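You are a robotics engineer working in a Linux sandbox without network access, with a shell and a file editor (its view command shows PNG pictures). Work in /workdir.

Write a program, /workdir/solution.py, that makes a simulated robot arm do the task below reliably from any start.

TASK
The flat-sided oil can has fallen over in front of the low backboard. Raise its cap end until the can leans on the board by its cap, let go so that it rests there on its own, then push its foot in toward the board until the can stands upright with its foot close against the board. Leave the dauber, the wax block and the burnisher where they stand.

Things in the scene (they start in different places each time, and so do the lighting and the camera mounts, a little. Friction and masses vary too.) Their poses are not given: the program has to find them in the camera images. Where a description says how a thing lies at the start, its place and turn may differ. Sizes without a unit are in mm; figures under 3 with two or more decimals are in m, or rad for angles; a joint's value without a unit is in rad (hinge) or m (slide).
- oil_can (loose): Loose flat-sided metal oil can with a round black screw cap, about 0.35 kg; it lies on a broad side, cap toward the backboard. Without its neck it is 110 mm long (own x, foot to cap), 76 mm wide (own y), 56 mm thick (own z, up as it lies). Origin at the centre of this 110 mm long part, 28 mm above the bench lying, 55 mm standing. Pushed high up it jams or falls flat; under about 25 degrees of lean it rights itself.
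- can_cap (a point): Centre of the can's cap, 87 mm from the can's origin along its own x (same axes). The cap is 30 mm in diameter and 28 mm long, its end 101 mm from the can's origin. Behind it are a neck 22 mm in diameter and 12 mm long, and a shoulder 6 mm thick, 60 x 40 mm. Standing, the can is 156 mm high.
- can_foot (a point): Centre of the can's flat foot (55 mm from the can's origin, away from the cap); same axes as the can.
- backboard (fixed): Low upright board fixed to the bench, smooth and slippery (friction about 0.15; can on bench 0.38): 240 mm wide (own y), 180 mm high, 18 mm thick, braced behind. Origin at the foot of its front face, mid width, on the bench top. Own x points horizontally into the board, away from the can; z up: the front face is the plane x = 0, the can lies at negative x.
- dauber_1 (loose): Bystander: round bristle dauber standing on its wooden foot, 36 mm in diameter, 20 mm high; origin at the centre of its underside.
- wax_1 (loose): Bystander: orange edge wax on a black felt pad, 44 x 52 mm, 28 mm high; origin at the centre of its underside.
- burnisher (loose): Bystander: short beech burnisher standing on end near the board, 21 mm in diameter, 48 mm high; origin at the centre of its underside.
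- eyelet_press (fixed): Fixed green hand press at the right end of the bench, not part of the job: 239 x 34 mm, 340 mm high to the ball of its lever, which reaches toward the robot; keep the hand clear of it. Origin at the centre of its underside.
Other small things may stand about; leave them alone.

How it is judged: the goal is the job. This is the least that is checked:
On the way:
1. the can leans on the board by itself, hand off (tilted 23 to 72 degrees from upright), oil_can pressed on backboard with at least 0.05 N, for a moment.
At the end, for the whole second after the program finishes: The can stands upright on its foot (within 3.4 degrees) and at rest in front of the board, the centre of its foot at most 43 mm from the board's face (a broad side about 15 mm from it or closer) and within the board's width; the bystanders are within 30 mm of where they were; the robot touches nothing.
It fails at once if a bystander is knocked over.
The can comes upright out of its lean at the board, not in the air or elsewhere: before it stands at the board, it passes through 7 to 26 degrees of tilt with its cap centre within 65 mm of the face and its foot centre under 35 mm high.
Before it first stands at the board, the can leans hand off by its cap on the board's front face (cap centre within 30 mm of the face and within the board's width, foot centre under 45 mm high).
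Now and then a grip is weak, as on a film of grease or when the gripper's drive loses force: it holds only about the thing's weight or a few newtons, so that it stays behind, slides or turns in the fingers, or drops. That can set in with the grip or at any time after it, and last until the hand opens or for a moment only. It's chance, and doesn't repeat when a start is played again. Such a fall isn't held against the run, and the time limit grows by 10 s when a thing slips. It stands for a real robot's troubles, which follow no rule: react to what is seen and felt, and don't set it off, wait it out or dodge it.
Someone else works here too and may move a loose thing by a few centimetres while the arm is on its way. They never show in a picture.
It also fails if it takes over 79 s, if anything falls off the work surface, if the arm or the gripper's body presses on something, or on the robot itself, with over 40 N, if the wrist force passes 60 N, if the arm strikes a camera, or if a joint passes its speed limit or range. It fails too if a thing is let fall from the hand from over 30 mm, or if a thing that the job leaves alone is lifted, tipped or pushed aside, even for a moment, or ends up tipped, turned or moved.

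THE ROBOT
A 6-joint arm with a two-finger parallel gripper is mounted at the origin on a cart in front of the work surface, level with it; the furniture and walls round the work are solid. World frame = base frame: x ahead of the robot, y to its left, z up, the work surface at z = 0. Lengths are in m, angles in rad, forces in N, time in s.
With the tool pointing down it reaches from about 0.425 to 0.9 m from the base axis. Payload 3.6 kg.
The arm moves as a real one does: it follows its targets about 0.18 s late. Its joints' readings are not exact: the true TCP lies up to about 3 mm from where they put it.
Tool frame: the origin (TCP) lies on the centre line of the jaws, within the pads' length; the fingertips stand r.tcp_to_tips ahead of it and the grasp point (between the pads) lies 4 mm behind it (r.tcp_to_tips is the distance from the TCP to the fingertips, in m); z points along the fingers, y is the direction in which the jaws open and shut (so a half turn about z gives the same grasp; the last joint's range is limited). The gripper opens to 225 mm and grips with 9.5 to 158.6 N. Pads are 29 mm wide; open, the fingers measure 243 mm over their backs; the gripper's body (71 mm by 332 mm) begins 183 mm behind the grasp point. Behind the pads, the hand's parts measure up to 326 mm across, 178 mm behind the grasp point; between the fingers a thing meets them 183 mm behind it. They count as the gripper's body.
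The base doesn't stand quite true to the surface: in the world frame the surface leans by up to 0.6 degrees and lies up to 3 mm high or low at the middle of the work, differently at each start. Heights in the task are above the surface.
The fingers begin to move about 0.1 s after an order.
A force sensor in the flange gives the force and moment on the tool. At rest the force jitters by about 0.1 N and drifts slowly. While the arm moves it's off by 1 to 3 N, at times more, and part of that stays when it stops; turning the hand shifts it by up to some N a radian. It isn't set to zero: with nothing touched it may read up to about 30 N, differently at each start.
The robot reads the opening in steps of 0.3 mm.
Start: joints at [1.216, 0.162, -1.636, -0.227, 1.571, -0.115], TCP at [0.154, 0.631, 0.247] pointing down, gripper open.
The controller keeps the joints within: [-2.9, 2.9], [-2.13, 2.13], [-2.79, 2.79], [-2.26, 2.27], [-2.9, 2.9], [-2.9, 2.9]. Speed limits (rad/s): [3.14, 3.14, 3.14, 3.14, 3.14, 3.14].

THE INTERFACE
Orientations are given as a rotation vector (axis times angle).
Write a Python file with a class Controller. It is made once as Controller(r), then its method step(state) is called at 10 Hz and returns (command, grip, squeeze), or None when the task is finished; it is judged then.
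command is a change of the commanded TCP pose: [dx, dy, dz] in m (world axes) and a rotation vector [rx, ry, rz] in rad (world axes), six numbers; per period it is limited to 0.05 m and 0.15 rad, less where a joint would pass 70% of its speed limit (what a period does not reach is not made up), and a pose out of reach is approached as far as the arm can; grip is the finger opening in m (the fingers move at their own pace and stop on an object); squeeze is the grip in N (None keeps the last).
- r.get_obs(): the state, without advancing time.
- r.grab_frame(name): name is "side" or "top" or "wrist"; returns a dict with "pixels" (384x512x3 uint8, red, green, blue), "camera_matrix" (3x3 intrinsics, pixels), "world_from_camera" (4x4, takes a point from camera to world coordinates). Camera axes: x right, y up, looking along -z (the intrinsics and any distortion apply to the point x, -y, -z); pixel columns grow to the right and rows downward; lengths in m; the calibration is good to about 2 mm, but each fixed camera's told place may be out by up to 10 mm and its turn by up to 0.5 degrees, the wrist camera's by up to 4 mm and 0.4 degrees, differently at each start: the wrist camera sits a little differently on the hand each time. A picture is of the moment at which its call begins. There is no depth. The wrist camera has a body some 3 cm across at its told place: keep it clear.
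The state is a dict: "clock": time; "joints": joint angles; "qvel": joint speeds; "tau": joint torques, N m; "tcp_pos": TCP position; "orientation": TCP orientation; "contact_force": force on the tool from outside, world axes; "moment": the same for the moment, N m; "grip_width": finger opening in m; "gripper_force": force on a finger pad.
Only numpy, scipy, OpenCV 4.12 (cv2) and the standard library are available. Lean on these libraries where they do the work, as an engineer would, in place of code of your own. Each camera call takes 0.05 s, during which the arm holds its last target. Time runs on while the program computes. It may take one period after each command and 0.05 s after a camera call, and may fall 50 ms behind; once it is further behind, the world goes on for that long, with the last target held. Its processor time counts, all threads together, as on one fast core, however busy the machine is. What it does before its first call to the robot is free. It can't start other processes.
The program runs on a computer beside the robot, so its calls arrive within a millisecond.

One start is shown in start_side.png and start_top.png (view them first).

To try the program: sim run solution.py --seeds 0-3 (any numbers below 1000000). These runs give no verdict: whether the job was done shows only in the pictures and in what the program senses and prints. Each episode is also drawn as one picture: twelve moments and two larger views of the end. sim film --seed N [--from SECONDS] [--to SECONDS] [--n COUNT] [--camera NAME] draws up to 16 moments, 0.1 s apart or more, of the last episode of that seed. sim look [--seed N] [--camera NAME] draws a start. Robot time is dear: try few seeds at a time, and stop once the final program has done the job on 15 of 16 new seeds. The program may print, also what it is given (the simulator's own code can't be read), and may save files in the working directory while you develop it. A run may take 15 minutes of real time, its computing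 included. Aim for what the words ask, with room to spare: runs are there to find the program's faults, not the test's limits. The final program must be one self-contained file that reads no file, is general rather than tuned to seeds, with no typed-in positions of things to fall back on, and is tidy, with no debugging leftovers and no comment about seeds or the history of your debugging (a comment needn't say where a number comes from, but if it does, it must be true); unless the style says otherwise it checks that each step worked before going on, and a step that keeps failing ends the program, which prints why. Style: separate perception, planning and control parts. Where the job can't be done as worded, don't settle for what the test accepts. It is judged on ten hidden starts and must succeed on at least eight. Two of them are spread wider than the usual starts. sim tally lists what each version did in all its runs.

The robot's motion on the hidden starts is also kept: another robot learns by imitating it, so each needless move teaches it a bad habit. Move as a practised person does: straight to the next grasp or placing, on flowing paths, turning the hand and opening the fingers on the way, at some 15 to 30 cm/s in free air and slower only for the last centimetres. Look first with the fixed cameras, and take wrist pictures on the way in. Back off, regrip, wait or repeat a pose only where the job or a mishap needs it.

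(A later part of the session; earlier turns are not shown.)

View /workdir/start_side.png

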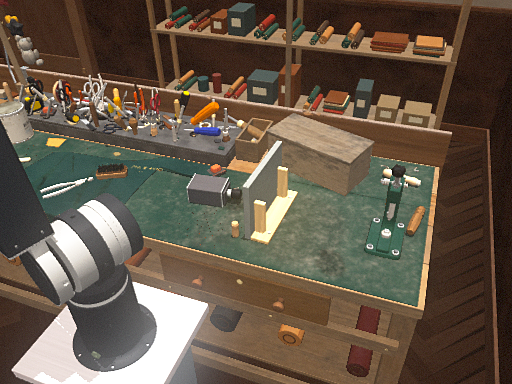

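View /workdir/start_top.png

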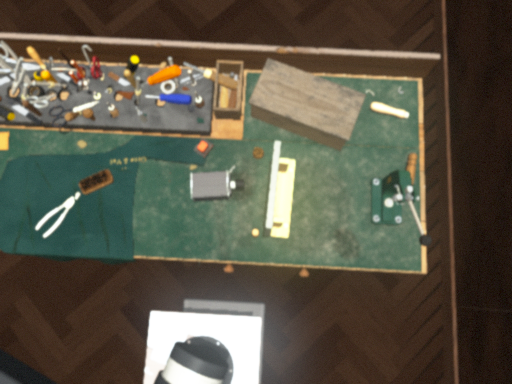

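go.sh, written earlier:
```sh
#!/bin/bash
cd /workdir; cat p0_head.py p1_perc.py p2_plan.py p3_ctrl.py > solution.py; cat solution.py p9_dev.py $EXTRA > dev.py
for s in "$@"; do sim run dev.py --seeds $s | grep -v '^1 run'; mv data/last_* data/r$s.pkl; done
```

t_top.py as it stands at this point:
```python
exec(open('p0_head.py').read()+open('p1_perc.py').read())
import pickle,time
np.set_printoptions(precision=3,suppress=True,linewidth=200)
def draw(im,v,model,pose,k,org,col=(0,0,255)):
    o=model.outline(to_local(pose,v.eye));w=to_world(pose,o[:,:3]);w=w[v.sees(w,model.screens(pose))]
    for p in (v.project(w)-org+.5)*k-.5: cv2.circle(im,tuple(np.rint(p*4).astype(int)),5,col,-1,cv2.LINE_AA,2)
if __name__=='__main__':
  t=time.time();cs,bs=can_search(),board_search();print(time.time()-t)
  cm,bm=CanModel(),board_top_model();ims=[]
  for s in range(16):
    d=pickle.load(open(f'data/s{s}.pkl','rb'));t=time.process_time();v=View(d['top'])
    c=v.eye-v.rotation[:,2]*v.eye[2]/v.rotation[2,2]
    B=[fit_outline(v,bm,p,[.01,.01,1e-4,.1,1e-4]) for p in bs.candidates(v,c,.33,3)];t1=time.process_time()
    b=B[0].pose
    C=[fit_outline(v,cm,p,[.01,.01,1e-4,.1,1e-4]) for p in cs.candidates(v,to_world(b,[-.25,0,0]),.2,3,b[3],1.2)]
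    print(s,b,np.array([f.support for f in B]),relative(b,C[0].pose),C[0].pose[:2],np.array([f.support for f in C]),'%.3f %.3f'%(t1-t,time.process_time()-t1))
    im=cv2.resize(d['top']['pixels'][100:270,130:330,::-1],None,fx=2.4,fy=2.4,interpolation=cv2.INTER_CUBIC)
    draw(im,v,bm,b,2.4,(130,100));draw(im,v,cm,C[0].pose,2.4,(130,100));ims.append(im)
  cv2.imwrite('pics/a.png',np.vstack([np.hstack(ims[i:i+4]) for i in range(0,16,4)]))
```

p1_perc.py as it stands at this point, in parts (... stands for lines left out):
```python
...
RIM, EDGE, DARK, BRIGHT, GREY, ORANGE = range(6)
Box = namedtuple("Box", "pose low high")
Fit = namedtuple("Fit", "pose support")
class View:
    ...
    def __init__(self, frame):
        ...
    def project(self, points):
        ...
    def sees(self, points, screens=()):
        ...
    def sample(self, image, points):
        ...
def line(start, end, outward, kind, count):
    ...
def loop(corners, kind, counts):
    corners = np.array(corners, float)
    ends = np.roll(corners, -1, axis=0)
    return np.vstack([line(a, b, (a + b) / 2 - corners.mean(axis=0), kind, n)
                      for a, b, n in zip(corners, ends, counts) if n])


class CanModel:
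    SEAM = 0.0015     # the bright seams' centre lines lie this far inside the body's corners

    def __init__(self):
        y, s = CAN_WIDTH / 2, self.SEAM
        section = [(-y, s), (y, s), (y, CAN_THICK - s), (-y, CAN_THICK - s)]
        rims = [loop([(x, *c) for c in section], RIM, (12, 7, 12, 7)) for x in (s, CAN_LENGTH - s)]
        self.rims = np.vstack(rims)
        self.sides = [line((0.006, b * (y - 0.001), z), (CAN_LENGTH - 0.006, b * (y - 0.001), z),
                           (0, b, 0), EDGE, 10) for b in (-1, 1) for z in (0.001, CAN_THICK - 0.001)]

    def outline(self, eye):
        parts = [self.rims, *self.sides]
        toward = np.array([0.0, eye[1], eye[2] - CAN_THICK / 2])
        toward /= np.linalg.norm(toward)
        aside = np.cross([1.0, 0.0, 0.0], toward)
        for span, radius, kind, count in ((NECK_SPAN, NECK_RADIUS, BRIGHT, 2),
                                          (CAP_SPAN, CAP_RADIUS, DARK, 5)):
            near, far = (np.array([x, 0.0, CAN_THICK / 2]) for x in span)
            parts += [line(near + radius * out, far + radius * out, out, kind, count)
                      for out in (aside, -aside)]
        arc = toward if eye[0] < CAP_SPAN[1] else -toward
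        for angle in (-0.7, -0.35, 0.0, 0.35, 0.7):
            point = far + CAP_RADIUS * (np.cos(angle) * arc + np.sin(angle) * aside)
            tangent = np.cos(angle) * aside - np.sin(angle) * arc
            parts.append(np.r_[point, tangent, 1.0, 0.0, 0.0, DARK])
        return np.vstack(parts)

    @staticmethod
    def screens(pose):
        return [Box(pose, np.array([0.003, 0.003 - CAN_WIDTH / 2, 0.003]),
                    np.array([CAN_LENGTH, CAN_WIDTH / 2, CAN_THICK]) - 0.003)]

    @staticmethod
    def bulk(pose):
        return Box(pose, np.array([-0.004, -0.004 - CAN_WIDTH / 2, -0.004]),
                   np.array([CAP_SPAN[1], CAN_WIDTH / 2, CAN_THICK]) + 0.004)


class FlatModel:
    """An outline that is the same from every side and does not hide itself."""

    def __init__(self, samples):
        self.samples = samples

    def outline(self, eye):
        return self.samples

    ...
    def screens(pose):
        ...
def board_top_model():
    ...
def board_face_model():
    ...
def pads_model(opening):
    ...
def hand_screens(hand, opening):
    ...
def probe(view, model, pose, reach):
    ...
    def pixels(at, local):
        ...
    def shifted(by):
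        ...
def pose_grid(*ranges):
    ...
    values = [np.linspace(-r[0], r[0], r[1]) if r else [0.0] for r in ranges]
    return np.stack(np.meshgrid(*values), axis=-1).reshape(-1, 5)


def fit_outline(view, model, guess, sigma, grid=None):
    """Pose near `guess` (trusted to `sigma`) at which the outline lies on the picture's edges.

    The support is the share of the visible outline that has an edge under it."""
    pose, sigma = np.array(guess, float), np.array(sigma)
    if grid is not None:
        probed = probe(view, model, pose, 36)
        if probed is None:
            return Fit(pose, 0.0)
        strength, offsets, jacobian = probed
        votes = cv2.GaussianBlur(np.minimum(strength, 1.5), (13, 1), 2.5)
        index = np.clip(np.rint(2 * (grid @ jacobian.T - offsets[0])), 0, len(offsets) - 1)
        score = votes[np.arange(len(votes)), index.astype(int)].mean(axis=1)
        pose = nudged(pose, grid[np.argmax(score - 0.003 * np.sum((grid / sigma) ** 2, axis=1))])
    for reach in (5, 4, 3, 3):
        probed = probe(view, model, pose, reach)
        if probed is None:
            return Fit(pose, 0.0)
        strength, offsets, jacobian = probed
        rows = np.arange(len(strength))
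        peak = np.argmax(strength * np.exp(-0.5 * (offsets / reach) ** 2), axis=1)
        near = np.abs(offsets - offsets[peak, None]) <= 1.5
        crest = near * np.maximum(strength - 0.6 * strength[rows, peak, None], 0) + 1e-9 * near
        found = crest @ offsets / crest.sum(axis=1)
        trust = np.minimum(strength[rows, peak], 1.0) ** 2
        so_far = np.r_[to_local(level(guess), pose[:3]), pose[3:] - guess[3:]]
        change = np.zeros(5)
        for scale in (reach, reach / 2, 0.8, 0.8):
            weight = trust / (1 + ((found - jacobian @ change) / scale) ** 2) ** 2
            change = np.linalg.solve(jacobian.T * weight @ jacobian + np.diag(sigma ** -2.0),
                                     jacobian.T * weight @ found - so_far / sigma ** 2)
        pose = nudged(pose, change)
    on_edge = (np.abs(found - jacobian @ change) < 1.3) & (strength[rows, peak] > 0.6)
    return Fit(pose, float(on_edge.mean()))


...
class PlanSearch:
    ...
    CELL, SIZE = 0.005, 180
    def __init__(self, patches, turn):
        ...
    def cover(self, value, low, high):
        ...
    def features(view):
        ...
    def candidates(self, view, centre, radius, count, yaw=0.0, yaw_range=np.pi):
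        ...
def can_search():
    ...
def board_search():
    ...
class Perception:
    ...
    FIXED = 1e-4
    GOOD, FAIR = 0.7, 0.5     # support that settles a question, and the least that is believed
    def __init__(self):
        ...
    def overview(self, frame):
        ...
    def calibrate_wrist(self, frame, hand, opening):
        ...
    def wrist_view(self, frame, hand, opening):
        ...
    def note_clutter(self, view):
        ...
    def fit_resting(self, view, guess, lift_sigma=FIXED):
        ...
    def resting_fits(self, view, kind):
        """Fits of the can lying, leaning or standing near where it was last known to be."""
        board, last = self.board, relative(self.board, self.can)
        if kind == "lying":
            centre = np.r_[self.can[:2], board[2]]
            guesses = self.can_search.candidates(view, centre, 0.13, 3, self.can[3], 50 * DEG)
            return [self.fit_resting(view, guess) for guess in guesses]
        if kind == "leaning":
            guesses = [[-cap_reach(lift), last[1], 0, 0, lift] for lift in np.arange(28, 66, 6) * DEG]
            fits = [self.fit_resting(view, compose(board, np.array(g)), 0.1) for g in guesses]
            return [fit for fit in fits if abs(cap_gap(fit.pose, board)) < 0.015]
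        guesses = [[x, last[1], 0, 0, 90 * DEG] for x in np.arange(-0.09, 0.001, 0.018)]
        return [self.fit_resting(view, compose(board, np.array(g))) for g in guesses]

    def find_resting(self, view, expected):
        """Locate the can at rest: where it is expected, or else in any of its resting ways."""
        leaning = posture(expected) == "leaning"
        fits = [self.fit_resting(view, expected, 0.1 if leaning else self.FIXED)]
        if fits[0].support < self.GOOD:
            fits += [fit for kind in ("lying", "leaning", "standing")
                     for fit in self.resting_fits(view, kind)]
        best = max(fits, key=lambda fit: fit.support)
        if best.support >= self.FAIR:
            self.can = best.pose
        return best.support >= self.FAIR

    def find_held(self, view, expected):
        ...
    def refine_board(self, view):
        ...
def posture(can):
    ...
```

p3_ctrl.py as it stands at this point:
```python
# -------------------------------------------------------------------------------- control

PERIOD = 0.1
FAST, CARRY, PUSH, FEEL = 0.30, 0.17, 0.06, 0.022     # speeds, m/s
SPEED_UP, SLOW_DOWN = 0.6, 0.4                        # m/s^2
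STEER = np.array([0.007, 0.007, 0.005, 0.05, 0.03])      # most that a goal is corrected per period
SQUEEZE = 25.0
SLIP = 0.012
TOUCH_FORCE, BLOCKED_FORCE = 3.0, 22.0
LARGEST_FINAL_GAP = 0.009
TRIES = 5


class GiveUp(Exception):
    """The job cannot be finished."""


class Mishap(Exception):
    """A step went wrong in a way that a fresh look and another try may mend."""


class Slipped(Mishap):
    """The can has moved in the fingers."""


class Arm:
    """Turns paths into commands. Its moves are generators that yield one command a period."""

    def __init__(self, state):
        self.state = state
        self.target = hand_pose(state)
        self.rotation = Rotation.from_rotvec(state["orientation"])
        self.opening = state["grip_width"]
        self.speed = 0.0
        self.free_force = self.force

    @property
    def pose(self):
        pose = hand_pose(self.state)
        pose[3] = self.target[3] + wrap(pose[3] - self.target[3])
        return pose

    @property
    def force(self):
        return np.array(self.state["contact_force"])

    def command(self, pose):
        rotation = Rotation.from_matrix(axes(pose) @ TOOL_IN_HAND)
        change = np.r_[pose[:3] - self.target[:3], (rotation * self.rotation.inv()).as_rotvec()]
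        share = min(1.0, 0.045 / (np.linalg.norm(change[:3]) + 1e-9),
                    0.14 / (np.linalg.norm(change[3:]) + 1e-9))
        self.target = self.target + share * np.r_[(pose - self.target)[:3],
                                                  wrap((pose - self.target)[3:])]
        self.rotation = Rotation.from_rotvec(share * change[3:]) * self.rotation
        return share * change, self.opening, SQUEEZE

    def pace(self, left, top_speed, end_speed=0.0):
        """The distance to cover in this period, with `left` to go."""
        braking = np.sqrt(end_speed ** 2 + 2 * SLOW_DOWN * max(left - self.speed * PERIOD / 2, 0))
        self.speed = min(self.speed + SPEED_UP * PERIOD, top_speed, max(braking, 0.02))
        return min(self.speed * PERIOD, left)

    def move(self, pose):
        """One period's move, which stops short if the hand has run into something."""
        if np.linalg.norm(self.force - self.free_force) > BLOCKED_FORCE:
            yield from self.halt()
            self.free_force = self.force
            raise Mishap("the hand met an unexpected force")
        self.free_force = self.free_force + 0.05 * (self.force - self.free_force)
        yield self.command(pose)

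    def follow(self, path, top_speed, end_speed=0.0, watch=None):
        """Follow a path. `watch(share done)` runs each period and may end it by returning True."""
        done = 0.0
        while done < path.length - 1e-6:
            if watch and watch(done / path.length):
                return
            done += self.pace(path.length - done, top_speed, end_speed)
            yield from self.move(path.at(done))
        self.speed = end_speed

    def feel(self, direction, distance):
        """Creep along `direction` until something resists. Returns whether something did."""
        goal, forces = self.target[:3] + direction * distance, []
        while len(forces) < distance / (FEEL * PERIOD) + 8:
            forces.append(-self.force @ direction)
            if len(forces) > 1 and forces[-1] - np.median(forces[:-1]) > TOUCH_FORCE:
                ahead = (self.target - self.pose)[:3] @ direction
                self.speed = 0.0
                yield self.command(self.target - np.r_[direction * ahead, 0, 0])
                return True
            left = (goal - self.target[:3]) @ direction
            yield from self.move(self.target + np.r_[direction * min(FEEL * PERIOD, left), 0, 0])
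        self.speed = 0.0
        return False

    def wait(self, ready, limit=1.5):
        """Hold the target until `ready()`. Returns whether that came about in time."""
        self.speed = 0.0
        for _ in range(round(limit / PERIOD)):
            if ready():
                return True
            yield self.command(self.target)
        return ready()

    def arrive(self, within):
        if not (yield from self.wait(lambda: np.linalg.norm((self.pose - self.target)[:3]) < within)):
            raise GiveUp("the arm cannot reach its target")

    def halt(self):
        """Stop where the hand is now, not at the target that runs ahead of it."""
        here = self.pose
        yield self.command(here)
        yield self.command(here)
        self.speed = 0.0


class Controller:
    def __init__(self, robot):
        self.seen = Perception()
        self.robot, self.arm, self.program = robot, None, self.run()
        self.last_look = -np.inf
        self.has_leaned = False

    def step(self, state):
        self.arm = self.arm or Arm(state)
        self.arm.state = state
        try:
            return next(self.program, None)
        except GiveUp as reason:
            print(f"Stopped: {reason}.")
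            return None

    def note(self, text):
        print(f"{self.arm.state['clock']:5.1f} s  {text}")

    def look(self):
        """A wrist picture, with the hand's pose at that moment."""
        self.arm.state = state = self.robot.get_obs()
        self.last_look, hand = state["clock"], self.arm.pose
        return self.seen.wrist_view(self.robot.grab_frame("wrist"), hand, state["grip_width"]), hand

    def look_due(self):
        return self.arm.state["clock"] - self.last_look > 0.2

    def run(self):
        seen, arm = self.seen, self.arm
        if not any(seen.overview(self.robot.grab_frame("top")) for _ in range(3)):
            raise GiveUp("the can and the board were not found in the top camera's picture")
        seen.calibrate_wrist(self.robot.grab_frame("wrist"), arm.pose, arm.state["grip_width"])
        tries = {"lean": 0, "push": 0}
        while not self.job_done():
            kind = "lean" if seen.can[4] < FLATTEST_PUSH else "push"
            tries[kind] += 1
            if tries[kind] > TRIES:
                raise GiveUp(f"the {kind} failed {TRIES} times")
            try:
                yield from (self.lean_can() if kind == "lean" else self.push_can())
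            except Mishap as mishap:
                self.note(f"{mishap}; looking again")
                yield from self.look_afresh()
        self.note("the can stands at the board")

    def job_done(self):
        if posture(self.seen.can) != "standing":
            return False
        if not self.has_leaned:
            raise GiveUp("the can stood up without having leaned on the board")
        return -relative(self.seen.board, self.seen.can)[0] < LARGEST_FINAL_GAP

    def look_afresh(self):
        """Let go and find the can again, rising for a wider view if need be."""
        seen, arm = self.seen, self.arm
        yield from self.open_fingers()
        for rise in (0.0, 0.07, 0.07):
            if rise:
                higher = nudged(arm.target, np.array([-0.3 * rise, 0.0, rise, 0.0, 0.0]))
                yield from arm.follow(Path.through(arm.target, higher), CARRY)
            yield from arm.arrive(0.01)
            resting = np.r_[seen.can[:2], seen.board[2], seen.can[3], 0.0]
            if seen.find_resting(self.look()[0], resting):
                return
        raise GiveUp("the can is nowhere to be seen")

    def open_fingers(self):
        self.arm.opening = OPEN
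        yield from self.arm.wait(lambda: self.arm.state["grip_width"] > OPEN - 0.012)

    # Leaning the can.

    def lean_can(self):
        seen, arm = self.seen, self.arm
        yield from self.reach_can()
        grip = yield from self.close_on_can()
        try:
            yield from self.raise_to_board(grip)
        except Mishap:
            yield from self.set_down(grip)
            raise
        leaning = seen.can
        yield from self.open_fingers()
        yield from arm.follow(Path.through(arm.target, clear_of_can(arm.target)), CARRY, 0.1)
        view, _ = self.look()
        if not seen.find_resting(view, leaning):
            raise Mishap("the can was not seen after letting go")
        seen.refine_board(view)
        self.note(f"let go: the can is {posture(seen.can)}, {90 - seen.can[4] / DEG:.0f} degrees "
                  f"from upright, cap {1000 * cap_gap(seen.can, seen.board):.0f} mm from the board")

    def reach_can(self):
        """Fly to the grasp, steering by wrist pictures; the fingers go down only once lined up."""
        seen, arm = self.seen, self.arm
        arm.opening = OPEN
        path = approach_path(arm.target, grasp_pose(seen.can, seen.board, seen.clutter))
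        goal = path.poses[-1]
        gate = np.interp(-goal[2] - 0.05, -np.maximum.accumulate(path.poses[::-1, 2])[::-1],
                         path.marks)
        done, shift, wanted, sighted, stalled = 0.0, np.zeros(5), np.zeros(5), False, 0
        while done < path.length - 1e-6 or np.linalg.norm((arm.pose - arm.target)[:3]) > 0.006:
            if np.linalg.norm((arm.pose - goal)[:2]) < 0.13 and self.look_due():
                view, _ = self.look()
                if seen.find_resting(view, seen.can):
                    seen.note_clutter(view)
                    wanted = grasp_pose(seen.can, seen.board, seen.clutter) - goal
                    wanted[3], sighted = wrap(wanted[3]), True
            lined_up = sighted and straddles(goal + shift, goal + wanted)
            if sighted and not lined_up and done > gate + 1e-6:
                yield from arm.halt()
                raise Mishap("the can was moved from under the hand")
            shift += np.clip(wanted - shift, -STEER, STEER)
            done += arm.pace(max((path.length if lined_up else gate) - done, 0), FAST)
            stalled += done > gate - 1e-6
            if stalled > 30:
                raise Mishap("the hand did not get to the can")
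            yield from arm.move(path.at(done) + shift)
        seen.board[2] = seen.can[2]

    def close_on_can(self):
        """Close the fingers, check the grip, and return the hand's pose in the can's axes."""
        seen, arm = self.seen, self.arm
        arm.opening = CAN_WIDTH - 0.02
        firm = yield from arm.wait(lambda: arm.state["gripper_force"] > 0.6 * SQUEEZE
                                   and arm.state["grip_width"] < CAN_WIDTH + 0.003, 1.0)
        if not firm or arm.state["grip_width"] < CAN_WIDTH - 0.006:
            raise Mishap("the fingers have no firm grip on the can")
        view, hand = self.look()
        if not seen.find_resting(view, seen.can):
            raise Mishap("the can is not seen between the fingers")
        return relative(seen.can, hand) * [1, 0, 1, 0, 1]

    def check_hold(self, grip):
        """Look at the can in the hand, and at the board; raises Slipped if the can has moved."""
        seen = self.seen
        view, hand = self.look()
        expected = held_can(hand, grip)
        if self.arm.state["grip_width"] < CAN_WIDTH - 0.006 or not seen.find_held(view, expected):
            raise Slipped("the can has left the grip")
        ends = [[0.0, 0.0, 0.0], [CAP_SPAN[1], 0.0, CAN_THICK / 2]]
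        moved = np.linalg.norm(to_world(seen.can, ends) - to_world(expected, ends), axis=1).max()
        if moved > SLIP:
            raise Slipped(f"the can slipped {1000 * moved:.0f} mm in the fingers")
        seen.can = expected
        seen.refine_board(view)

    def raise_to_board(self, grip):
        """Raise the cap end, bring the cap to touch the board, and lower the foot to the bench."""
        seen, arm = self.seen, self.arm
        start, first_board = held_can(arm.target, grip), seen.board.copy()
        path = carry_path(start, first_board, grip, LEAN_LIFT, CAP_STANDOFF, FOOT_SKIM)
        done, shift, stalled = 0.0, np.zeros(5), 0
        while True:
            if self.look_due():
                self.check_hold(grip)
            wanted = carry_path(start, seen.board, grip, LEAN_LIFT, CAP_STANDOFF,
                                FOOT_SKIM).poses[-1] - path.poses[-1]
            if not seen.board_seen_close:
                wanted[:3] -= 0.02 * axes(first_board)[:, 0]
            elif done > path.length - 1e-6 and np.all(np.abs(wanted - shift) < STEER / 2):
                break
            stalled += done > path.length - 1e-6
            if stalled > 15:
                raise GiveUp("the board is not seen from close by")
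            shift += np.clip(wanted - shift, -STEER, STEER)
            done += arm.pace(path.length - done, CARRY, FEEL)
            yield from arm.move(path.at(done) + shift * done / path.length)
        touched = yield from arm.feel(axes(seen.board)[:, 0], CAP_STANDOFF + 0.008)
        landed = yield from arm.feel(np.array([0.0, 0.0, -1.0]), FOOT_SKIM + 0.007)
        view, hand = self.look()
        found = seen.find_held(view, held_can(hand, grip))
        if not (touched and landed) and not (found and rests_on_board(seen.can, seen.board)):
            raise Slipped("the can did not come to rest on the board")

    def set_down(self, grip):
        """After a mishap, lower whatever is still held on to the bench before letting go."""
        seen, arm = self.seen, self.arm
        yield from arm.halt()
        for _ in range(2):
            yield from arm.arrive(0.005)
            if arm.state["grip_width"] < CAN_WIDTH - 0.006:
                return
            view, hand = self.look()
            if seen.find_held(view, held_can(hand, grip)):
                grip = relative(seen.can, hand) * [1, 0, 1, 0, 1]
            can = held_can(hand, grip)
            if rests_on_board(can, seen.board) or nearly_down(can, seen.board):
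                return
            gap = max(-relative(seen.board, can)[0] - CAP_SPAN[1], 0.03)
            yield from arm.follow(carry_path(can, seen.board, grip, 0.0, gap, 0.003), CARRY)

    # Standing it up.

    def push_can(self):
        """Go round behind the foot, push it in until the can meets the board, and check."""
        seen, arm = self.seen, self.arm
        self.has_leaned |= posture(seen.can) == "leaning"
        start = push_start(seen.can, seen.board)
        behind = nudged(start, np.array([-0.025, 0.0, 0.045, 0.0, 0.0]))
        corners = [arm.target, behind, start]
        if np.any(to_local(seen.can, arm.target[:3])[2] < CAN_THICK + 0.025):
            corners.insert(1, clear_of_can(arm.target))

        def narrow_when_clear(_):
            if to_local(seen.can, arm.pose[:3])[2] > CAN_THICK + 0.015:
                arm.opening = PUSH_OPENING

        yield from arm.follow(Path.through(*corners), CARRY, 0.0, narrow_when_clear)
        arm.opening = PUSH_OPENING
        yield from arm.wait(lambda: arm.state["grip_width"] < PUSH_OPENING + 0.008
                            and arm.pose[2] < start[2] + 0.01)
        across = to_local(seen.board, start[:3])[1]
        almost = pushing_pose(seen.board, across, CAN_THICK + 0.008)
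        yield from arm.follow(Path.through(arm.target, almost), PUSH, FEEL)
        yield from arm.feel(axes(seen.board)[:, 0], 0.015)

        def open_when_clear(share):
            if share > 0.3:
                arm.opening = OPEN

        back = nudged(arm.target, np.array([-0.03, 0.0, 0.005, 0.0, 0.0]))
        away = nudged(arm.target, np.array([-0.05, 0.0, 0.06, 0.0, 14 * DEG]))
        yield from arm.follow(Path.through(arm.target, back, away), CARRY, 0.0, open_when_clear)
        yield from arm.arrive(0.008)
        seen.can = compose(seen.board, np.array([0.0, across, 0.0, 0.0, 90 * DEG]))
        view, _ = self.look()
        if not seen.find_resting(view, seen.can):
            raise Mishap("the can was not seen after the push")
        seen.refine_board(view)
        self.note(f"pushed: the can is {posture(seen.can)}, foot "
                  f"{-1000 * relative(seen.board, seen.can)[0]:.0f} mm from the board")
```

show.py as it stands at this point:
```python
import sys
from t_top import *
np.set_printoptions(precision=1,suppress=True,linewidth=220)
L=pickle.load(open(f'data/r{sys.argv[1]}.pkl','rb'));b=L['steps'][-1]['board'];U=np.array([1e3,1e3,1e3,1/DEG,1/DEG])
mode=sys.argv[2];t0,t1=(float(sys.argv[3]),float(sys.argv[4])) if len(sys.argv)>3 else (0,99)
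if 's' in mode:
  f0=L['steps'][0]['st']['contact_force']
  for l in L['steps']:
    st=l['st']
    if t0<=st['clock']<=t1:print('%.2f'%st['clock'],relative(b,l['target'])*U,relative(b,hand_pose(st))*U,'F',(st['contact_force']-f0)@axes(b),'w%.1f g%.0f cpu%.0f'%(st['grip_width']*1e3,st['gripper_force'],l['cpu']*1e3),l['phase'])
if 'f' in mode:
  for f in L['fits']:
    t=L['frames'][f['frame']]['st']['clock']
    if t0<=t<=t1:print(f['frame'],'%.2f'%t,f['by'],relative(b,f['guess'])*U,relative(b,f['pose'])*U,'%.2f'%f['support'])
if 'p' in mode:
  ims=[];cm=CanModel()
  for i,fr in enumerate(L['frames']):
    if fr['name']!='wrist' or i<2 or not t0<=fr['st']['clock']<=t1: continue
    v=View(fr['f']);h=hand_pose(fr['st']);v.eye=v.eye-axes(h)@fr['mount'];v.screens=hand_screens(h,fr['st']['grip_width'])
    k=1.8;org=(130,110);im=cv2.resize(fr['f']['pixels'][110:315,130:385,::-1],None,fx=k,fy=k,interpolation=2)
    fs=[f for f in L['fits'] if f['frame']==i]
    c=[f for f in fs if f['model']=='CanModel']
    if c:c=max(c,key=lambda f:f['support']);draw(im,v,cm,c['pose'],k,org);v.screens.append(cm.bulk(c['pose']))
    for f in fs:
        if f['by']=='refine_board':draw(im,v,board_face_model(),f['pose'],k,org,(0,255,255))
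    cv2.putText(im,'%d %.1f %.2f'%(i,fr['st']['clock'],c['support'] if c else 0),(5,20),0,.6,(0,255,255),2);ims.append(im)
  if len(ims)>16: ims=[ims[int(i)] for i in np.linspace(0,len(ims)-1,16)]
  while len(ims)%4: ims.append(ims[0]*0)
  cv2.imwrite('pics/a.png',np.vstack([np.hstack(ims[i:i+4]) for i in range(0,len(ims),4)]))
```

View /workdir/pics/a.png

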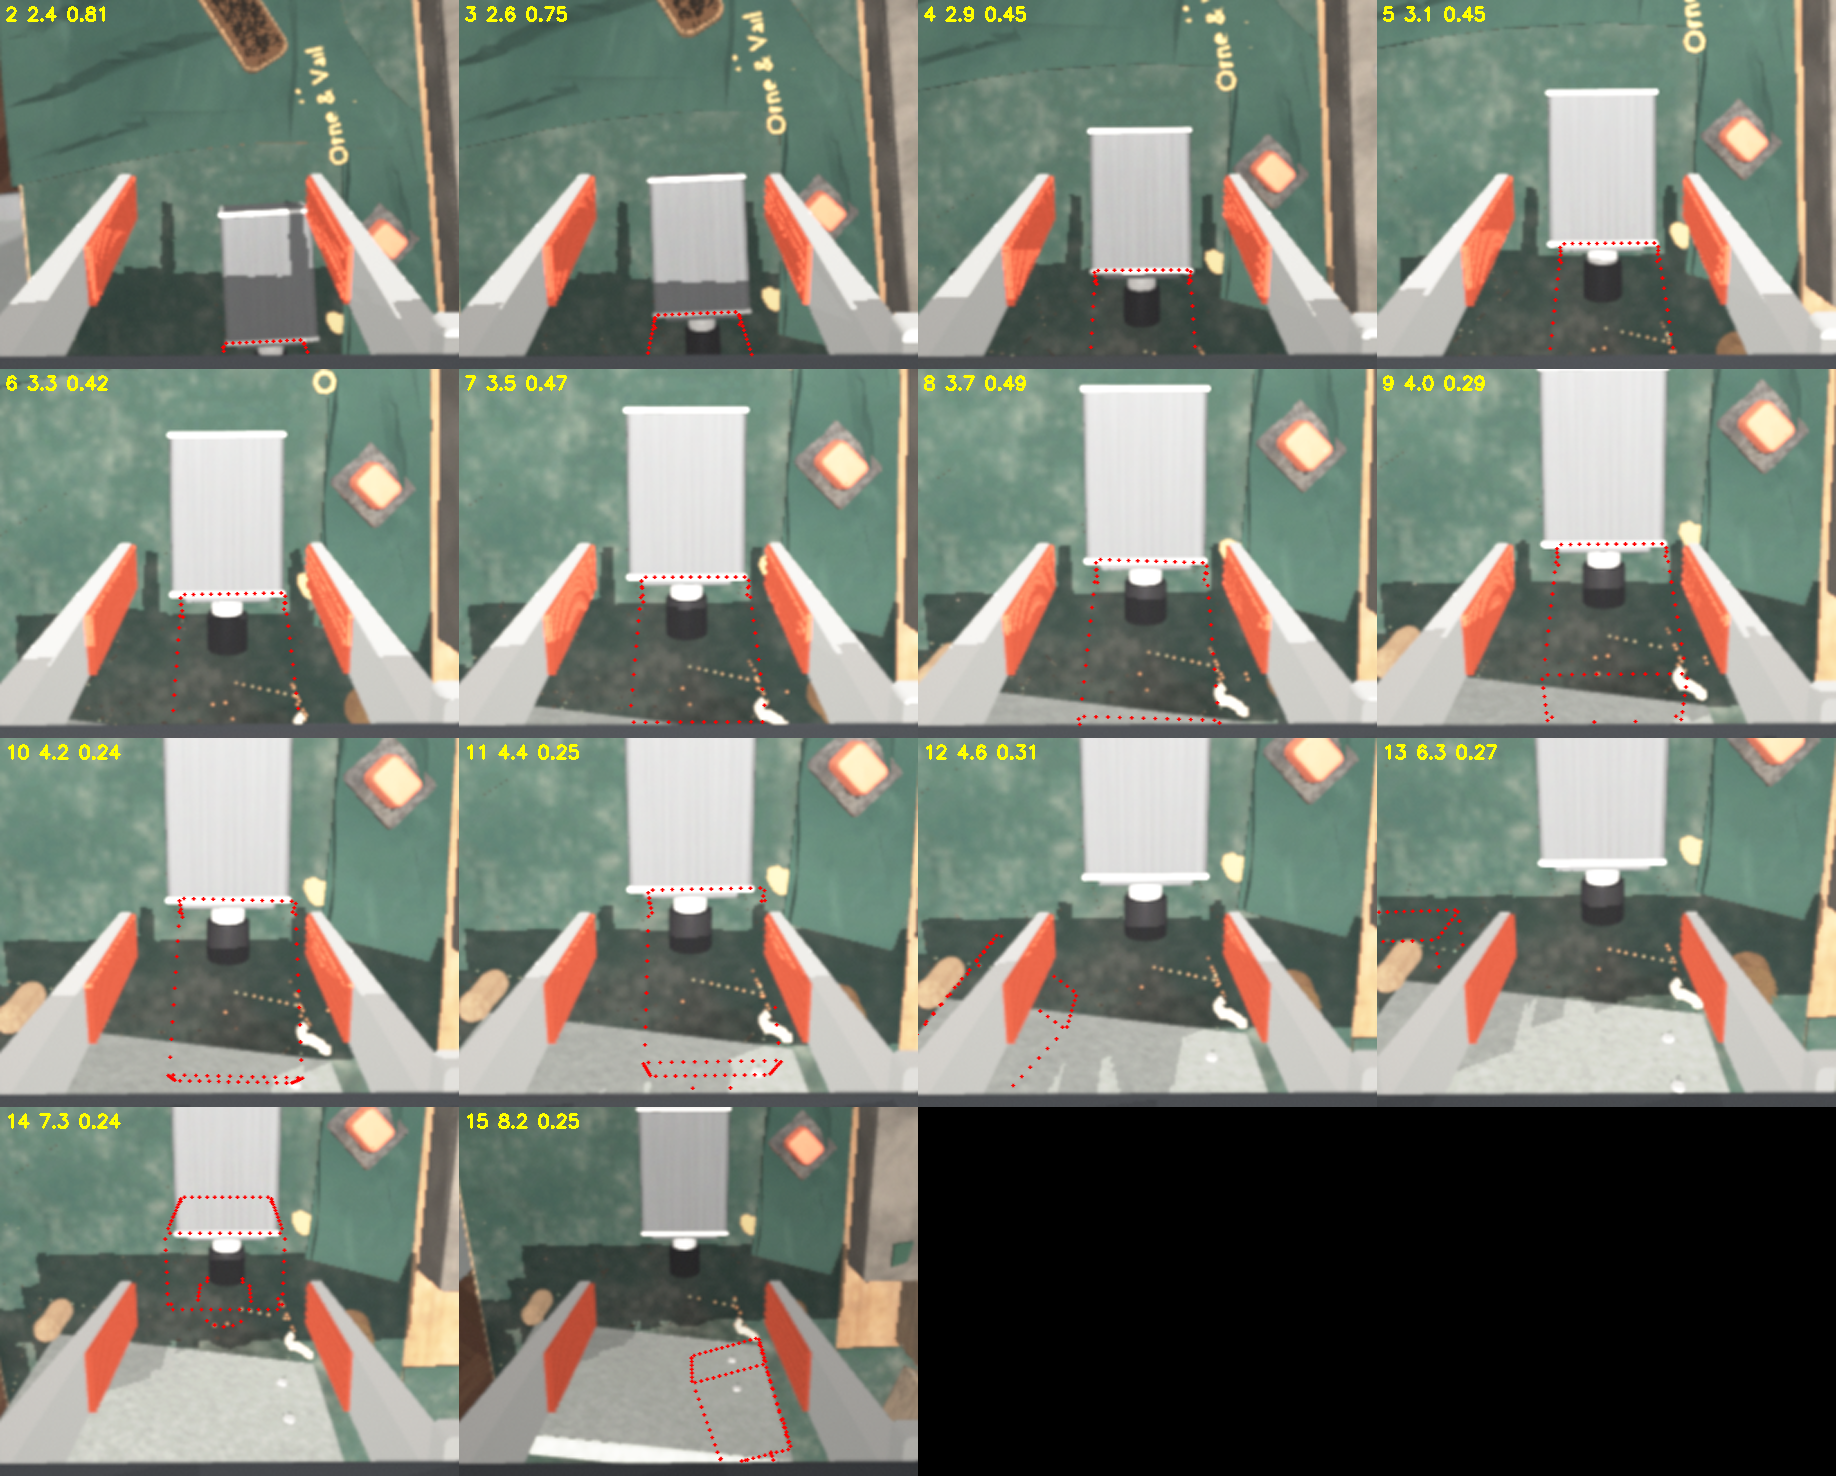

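```bash
cd /workdir; python3 - <<'E'
s=open('p1_perc.py').read()
s=s.replace('''    The support is the share of the visible outline that has an edge under it."""''','''    The support is the share of the visible outline that has an edge under it; an outline that
    is mostly hidden counts as `model.ENOUGH` samples long, so that a scrap of it proves little."""''')
s=s.replace("float(on_edge.mean()))","on_edge.sum() / max(len(on_edge), model.ENOUGH))")
s=s.replace("class CanModel:\n","class CanModel:\n    ENOUGH = 50\n").replace('''does not hide itself."""
''','''does not hide itself."""
    ENOUGH = 24
''')
s=s.replace('''            centre = np.r_[self.can[:2], board[2]]
            guesses = self.can_search.candidates(view, centre, 0.13, 3, self.can[3], 50 * DEG)''','''            centre = to_world(board, [-0.23, 0.0, 0.0])
            guesses = self.can_search.candidates(view, centre, 0.16, 3, board[3], 70 * DEG)''')
s=s.replace('''    def find_resting(self, view, expected):
        """Locate the can at rest: where it is expected, or else in any of its resting ways."""''','''    def find_resting(self, view, expected, postures=("lying", "leaning", "standing")):
        """Locate the can at rest: where it is expected, or else anywhere in one of `postures`."""''')
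s=s.replace('''[fit for kind in ("lying", "leaning", "standing")
                     for fit in self.resting_fits(view, kind)]''','''[fit for kind in postures for fit in self.resting_fits(view, kind)]''')
open('p1_perc.py','w').write(s)
s=open('p3_ctrl.py').read()
s=s.replace('''                if seen.find_resting(view, seen.can):
                    seen.note''','''                if seen.find_resting(view, seen.can, [posture(seen.can)]):
                    seen.note''')
s=s.replace('''        if not seen.find_resting(view, seen.can):
            raise Mishap("the can is not seen between''','''        if not seen.find_resting(view, seen.can, [posture(seen.can)]):
            raise Mishap("the can is not seen between''')
open('p3_ctrl.py','w').write(s)
s=open('show.py').read()
s=s.replace("for f in L['fits']:\n","for f in [max(g,key=lambda f:f['support']) for g in [list(g) for k,g in __import__('itertools').groupby(L['fits'],lambda f:(f['frame'],f['model']))]]:\n")
open('show.py','w').write(s)
E
./go.sh 0; python3 show.py 0 sfp 2.2 99
```

View /workdir/pics/a.png

```text
seed 0: ran (9.1 s)
  peaks (forces smoothed over 0.04 s; joint_speed as a share of its limit): {'wrist_N': 11.23, 'joint_speed': 0.25}
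  printed:
    Stopped: the board is not seen from close by.
seed 0 drawn, picture: /workdir/pics/film_19_0.png
2.20 [-220.5   -5.6  150.4    6.6  -14.4] [-270.3  -59.8  178.     5.3  -12.6] F [ 0.8 -3.1  2.8] w103.9 g0 cpu1 lean_can/reach_can
2.30 [-202.    -1.1  133.8    8.8  -14.8] [-251.1  -39.2  169.7    5.8  -13.3] F [-1.3 -1.1  4.4] w103.9 g0 cpu54 lean_can/reach_can
2.45 [-188.     2.9  109.8    8.9  -15. ] [-226.7  -16.1  154.9    6.5  -14. ] F [-1.3 -1.9  1. ] w103.9 g0 cpu0 lean_can/reach_can
2.55 [-179.7    5.    86.9    9.   -15. ] [-213.    -4.   146.4    7.6  -14.4] F [-0.1 -0.3  6.4] w103.9 g0 cpu21 lean_can/reach_can
2.70 [-173.1    5.8   68.2    9.   -15. ] [-193.8    3.1  121.7    8.5  -14.7] F [-0.1 -2.1  2.1] w103.9 g0 cpu0 lean_can/reach_can
2.80 [-168.6    6.    53.7    9.   -15. ] [-185.4    6.1  104.4    8.8  -14.8] F [ 0.2 -0.3  1.6] w103.9 g0 cpu14 lean_can/reach_can
2.95 [-164.6    6.5   42.5    9.   -15. ] [-175.7    7.4   79.7    8.9  -14.8] F [ 0.1 -1.4  2.7] w103.9 g0 cpu0 lean_can/reach_can
3.05 [-162.     6.2   34.8    9.2  -15. ] [-171.3    8.2   67.     9.   -14.8] F [ 1.  -1.7  3.3] w103.9 g0 cpu13 lean_can/reach_can
3.20 [-160.7    6.4   31.1    9.2  -15. ] [-166.     8.4   51.3    9.   -14.8] F [ 0.7 -2.3  2.4] w103.9 g0 cpu0 lean_can/reach_can
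3.30 [-160.4    6.6   30.     9.   -15. ] [-163.8    8.3   43.5    9.1  -14.9] F [ 0.5 -1.6  1.8] w103.9 g0 cpu16 lean_can/reach_can
3.45 [-160.4    6.6   30.     9.   -15. ] [-161.6    7.1   35.     9.2  -15. ] F [ 0.4 -2.3  2.3] w103.9 g0 cpu0 lean_can/close_on_can/wait
3.55 [-160.4    6.6   30.     9.   -15. ] [-161.     7.    32.5    9.1  -15. ] F [ 0.4 -1.7  1.8] w103.9 g0 cpu0 lean_can/close_on_can/wait
3.65 [-160.4    6.6   30.     9.   -15. ] [-160.8    6.8   31.3    9.1  -15. ] F [ 0.1 -1.8  1.7] w95.6 g0 cpu0 lean_can/close_on_can/wait
3.75 [-160.4    6.6   30.     9.   -15. ] [-160.7    6.8   30.9    9.1  -15. ] F [-0.  -1.6  1.6] w82.8 g0 cpu0 lean_can/close_on_can/wait
3.85 [-159.     6.1   32.5    8.5  -13.6] [-160.7    6.9   30.8    9.1  -15. ] F [ 0.3 -3.3  5.6] w75.9 g25 cpu15 lean_can/raise_to_board
4.00 [-156.8    5.2   37.4    7.5  -10.7] [-160.7    6.9   30.8    9.1  -15. ] F [ 0.3 -3.4  6.2] w75.9 g25 cpu0 lean_can/raise_to_board
4.10 [-153.8    4.    44.3    6.2   -6.6] [-160.5    6.4   30.8    8.8  -14.5] F [-0.2  0.4  6.7] w75.9 g25 cpu14 lean_can/raise_to_board
4.25 [-149.9    3.    50.9    5.1   -2.5] [-157.1    4.3   33.1    7.8  -11.8] F [1.1 0.8 3.9] w75.9 g25 cpu0 lean_can/raise_to_board
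4.35 [-145.2    2.1   55.7    4.     1.7] [-154.5    0.3   35.4    7.    -9. ] F [ 0.5 -1.7  0.5] w75.9 g25 cpu14 lean_can/raise_to_board
4.50 [-140.1    1.4   60.2    3.     5.9] [-149.8   -1.6   42.1    5.6   -4.2] F [ 0.1 -1.3 -2.2] w75.9 g25 cpu1 lean_can/raise_to_board
4.60 [-134.6    0.9   64.4    2.2   10.1] [-146.1   -2.5   45.9    4.7   -0.8] F [-0.5 -0.9 -2.2] w75.9 g25 cpu11 lean_can/raise_to_board
4.75 [-128.7    0.5   68.2    1.5   14.3] [-140.2   -3.4   51.5    3.5    4.2] F [ 1.  -1.4 -2.1] w75.9 g25 cpu1 lean_can/raise_to_board
4.85 [-122.3    0.2   71.7    1.    18.5] [-135.8   -3.8   55.     2.7    7.6] F [ 0.7 -0.6 -4.2] w75.9 g25 cpu15 lean_can/raise_to_board
5.00 [-115.6    0.1   74.8    0.6   22.6] [-129.2   -3.1   62.7    1.8   12.5] F [ 0.5 -0.2 -3.1] w75.9 g25 cpu1 lean_can/raise_to_board
5.10 [-108.6    0.    77.6    0.2   26.7] [-124.2   -2.9   66.4    1.3   15.8] F [ 0.3 -2.1 -5.1] w75.9 g25 cpu10 lean_can/raise_to_board
5.25 [-102.3   -0.    79.6    0.1   30.2] [-116.3   -3.3   70.3    0.7   20.8] F [ 2.  -0.6 -4.4] w75.9 g25 cpu0 lean_can/raise_to_board
5.35 [-97.7  -0.   80.9   0.   32.7] [-110.7   -3.2   72.7    0.4   24. ] F [ 0.4 -0.5 -4.3] w75.9 g25 cpu10 lean_can/raise_to_board
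5.50 [-94.8  -0.   81.6   0.   34.2] [-102.9   -3.5   75.4    0.1   28.5] F [ 1.3 -1.4 -6.2] w75.9 g25 cpu0 lean_can/raise_to_board
5.60 [-93.8  -0.   81.9   0.   34.7] [-98.8  -3.3  76.9  -0.   30.7] F [ 0.8 -1.  -6. ] w75.9 g25 cpu15 lean_can/raise_to_board
5.75 [-93.3   0.   82.    0.   35. ] [-94.5  -2.8  78.8  -0.1  33.2] F [ 1.7 -0.5 -6.8] w75.9 g25 cpu1 lean_can/raise_to_board
5.85 [-93.3   0.   82.    0.   35. ] [-93.7  -1.6  80.4  -0.1  34. ] F [ 1.3 -0.4 -7.1] w75.9 g25 cpu18 lean_can/raise_to_board
6.00 [-93.3   0.   82.    0.   35. ] [-93.5  -0.6  81.7  -0.   34.7] F [ 1.2 -0.3 -6.7] w75.9 g25 cpu0 lean_can/raise_to_board
6.10 [-93.3   0.   82.    0.   35. ] [-93.6  -0.3  82.   -0.   34.8] F [ 1.1 -0.7 -6.9] w75.9 g25 cpu16 lean_can/raise_to_board
6.25 [-93.3   0.   82.    0.   35. ] [-93.7  -0.1  82.3   0.   34.9] F [ 1.6 -0.8 -7.1] w75.9 g25 cpu0 lean_can/raise_to_board
6.35 [-93.3   0.   82.    0.   35. ] [-93.7  -0.   82.4   0.   34.9] F [ 1.5 -0.7 -6.9] w75.9 g25 cpu20 lean_can/raise_to_board
6.50 [-93.3   0.   82.    0.   35. ] [-93.7   0.   82.4   0.   34.9] F [ 1.4 -0.6 -7.2] w75.9 g25 cpu0 lean_can/raise_to_board
6.60 [-93.3   0.   82.    0.   35. ] [-93.7   0.   82.4   0.   34.9] F [ 1.6 -0.7 -7.1] w75.9 g25 cpu16 lean_can/raise_to_board
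6.75 [-93.3   0.   82.    0.   35. ] [-93.6   0.   82.4   0.   34.9] F [ 1.4 -0.6 -6.9] w75.9 g25 cpu2 lean_can/raise_to_board
6.85 [-93.3   0.   82.    0.   35. ] [-93.7   0.   82.5   0.   34.9] F [ 1.6 -0.6 -7. ] w75.9 g25 cpu20 lean_can/raise_to_board
7.00 [-93.3   0.   82.    0.   35. ] [-93.6   0.   82.4   0.   34.9] F [ 1.3 -0.8 -7.1] w75.9 g25 cpu2 lean_can/raise_to_board
7.10 [-93.3   0.   82.    0.   35. ] [-93.7   0.   82.4   0.   34.9] F [ 1.4 -0.8 -7.1] w75.9 g25 cpu19 lean_can/raise_to_board
7.25 [-93.3   0.   82.    0.   35. ] [-93.6   0.   82.4   0.   34.9] F [ 1.6 -0.8 -7.2] w75.9 g25 cpu1 lean_can/raise_to_board
7.35 [-93.3   0.   82.    0.   35. ] [-93.6   0.   82.4   0.   34.9] F [ 1.2 -0.7 -7. ] w75.9 g25 cpu19 lean_can/raise_to_board
7.50 [-93.3   0.   82.    0.   35. ] [-93.6   0.1  82.4   0.   34.9] F [ 1.7 -0.7 -7.1] w75.9 g25 cpu0 lean_can/raise_to_board
7.60 [-93.3   0.   82.    0.   35. ] [-93.6   0.   82.4   0.   34.9] F [ 1.6 -0.8 -7. ] w75.9 g25 cpu12 lean_can/raise_to_board
7.75 [-93.3   0.   82.    0.   35. ] [-93.6   0.   82.4  -0.   34.9] F [ 1.5 -0.8 -7.3] w75.9 g25 cpu0 
2 2.30 fit_resting [-238.9    7.2    0.5    7.     0. ] [-233.2   -4.7   -0.3    8.9   -0. ] 0.68
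3 2.55 fit_resting [-233.2   -4.7   -0.3    8.9   -0. ] [-233.3   -4.3   -0.9    9.     0. ] 0.91
4 2.80 fit_resting [-233.3   -4.3   -0.9    9.     0. ] [-234.1   -4.7   -0.4    9.     0. ] 0.89
5 3.05 fit_resting [-234.1   -4.7   -0.4    9.     0. ] [-234.1   -5.6   -0.7    9.2    0. ] 0.81
6 3.30 fit_resting [-234.1   -5.6   -0.7    9.2    0. ] [-234.5   -5.2   -0.     9.     0. ] 0.81
7 3.85 fit_resting [-234.5   -5.2   -0.     9.     0. ] [-234.8   -5.3    0.5    8.8   -0. ] 0.89
8 4.10 find_held [-234.3   -5.    -0.3    8.8    0.5] [-235.    -5.8    1.5    8.7   -0.6] 0.93
9 4.35 find_held [-225.4   -8.3   -2.7    7.     6.1] [-227.7   -9.2    1.7    6.9    2.8] 0.80
10 4.60 find_held [-211.1   -7.8   -1.9    4.7   14.2] [-214.5   -8.8    3.     4.8   10.7] 0.93
11 4.85 find_held [-193.3   -6.5   -1.8    2.7   22.6] [-197.8   -7.5    2.8    2.9   18.6] 0.96
12 5.10 find_held [-173.    -4.     1.8    1.3   30.9] [-178.7   -4.7    6.5    1.4   26.5] 0.89
13 5.35 find_held [-149.8   -3.5    1.8    0.4   39.1] [-157.7   -4.4    6.8    0.6   34.3] 0.93
14 5.60 find_held [-129.4   -3.3    2.    -0.    45.8] [-138.2   -4.     6.2    0.3   40.8] 0.93
15 5.85 find_held [-119.9   -1.5    3.9   -0.1   49.1] [-128.7   -1.9    7.4    0.1   44.2] 0.85
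15 5.85 refine_board [0. 0. 0. 0. 0.] [-23.  -14.5  -0.   -0.1  -0. ] 0.31
16 6.10 find_held [-118.8   -0.3    5.2   -0.    49.8] [-127.8   -0.7    8.7    0.    44.8] 0.87
16 6.10 refine_board [0. 0. 0. 0. 0.] [-23.  -14.5  -0.   -0.2  -0. ] 0.29
17 6.35 find_held [-118.7   -0.     5.4    0.    49.9] [-127.8   -0.4    9.     0.    44.9] 0.87
17 6.35 refine_board [0. 0. 0. 0. 0.] [-23.2 -14.7  -0.   -0.1  -0. ] 0.38
18 6.60 find_held [-118.7    0.     5.5    0.    49.9] [-127.8   -0.3    9.     0.    44.9] 0.87
18 6.60 refine_board [0. 0. 0. 0. 0.] [-23.3 -14.6  -0.   -0.1  -0. ] 0.36
19 6.85 find_held [-118.7    0.     5.5    0.    49.9] [-127.8   -0.3    9.1    0.    44.9] 0.87
19 6.85 refine_board [0. 0. 0. 0. 0.] [-23.3 -14.6  -0.   -0.1  -0. ] 0.36
20 7.10 find_held [-118.7    0.     5.5    0.    49.9] [-127.8   -0.4    9.1    0.    44.9] 0.87
20 7.10 refine_board [0. 0. 0. 0. 0.] [-23.3 -14.7  -0.   -0.1  -0. ] 0.36
21 7.35 find_held [-118.7    0.     5.5    0.    49.9] [-127.8   -0.3    9.1    0.    44.9] 0.87
21 7.35 refine_board [0. 0. 0. 0. 0.] [-23.3 -14.6  -0.   -0.1  -0. ] 0.38
22 7.60 find_held [-118.7    0.     5.5    0.    49.9] [-127.8   -0.3    9.1    0.    44.9] 0.87
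22 7.60 refine_board [0. 0. 0. 0. 0.] [-23.4 -14.6  -0.   -0.1  -0. ] 0.39
```

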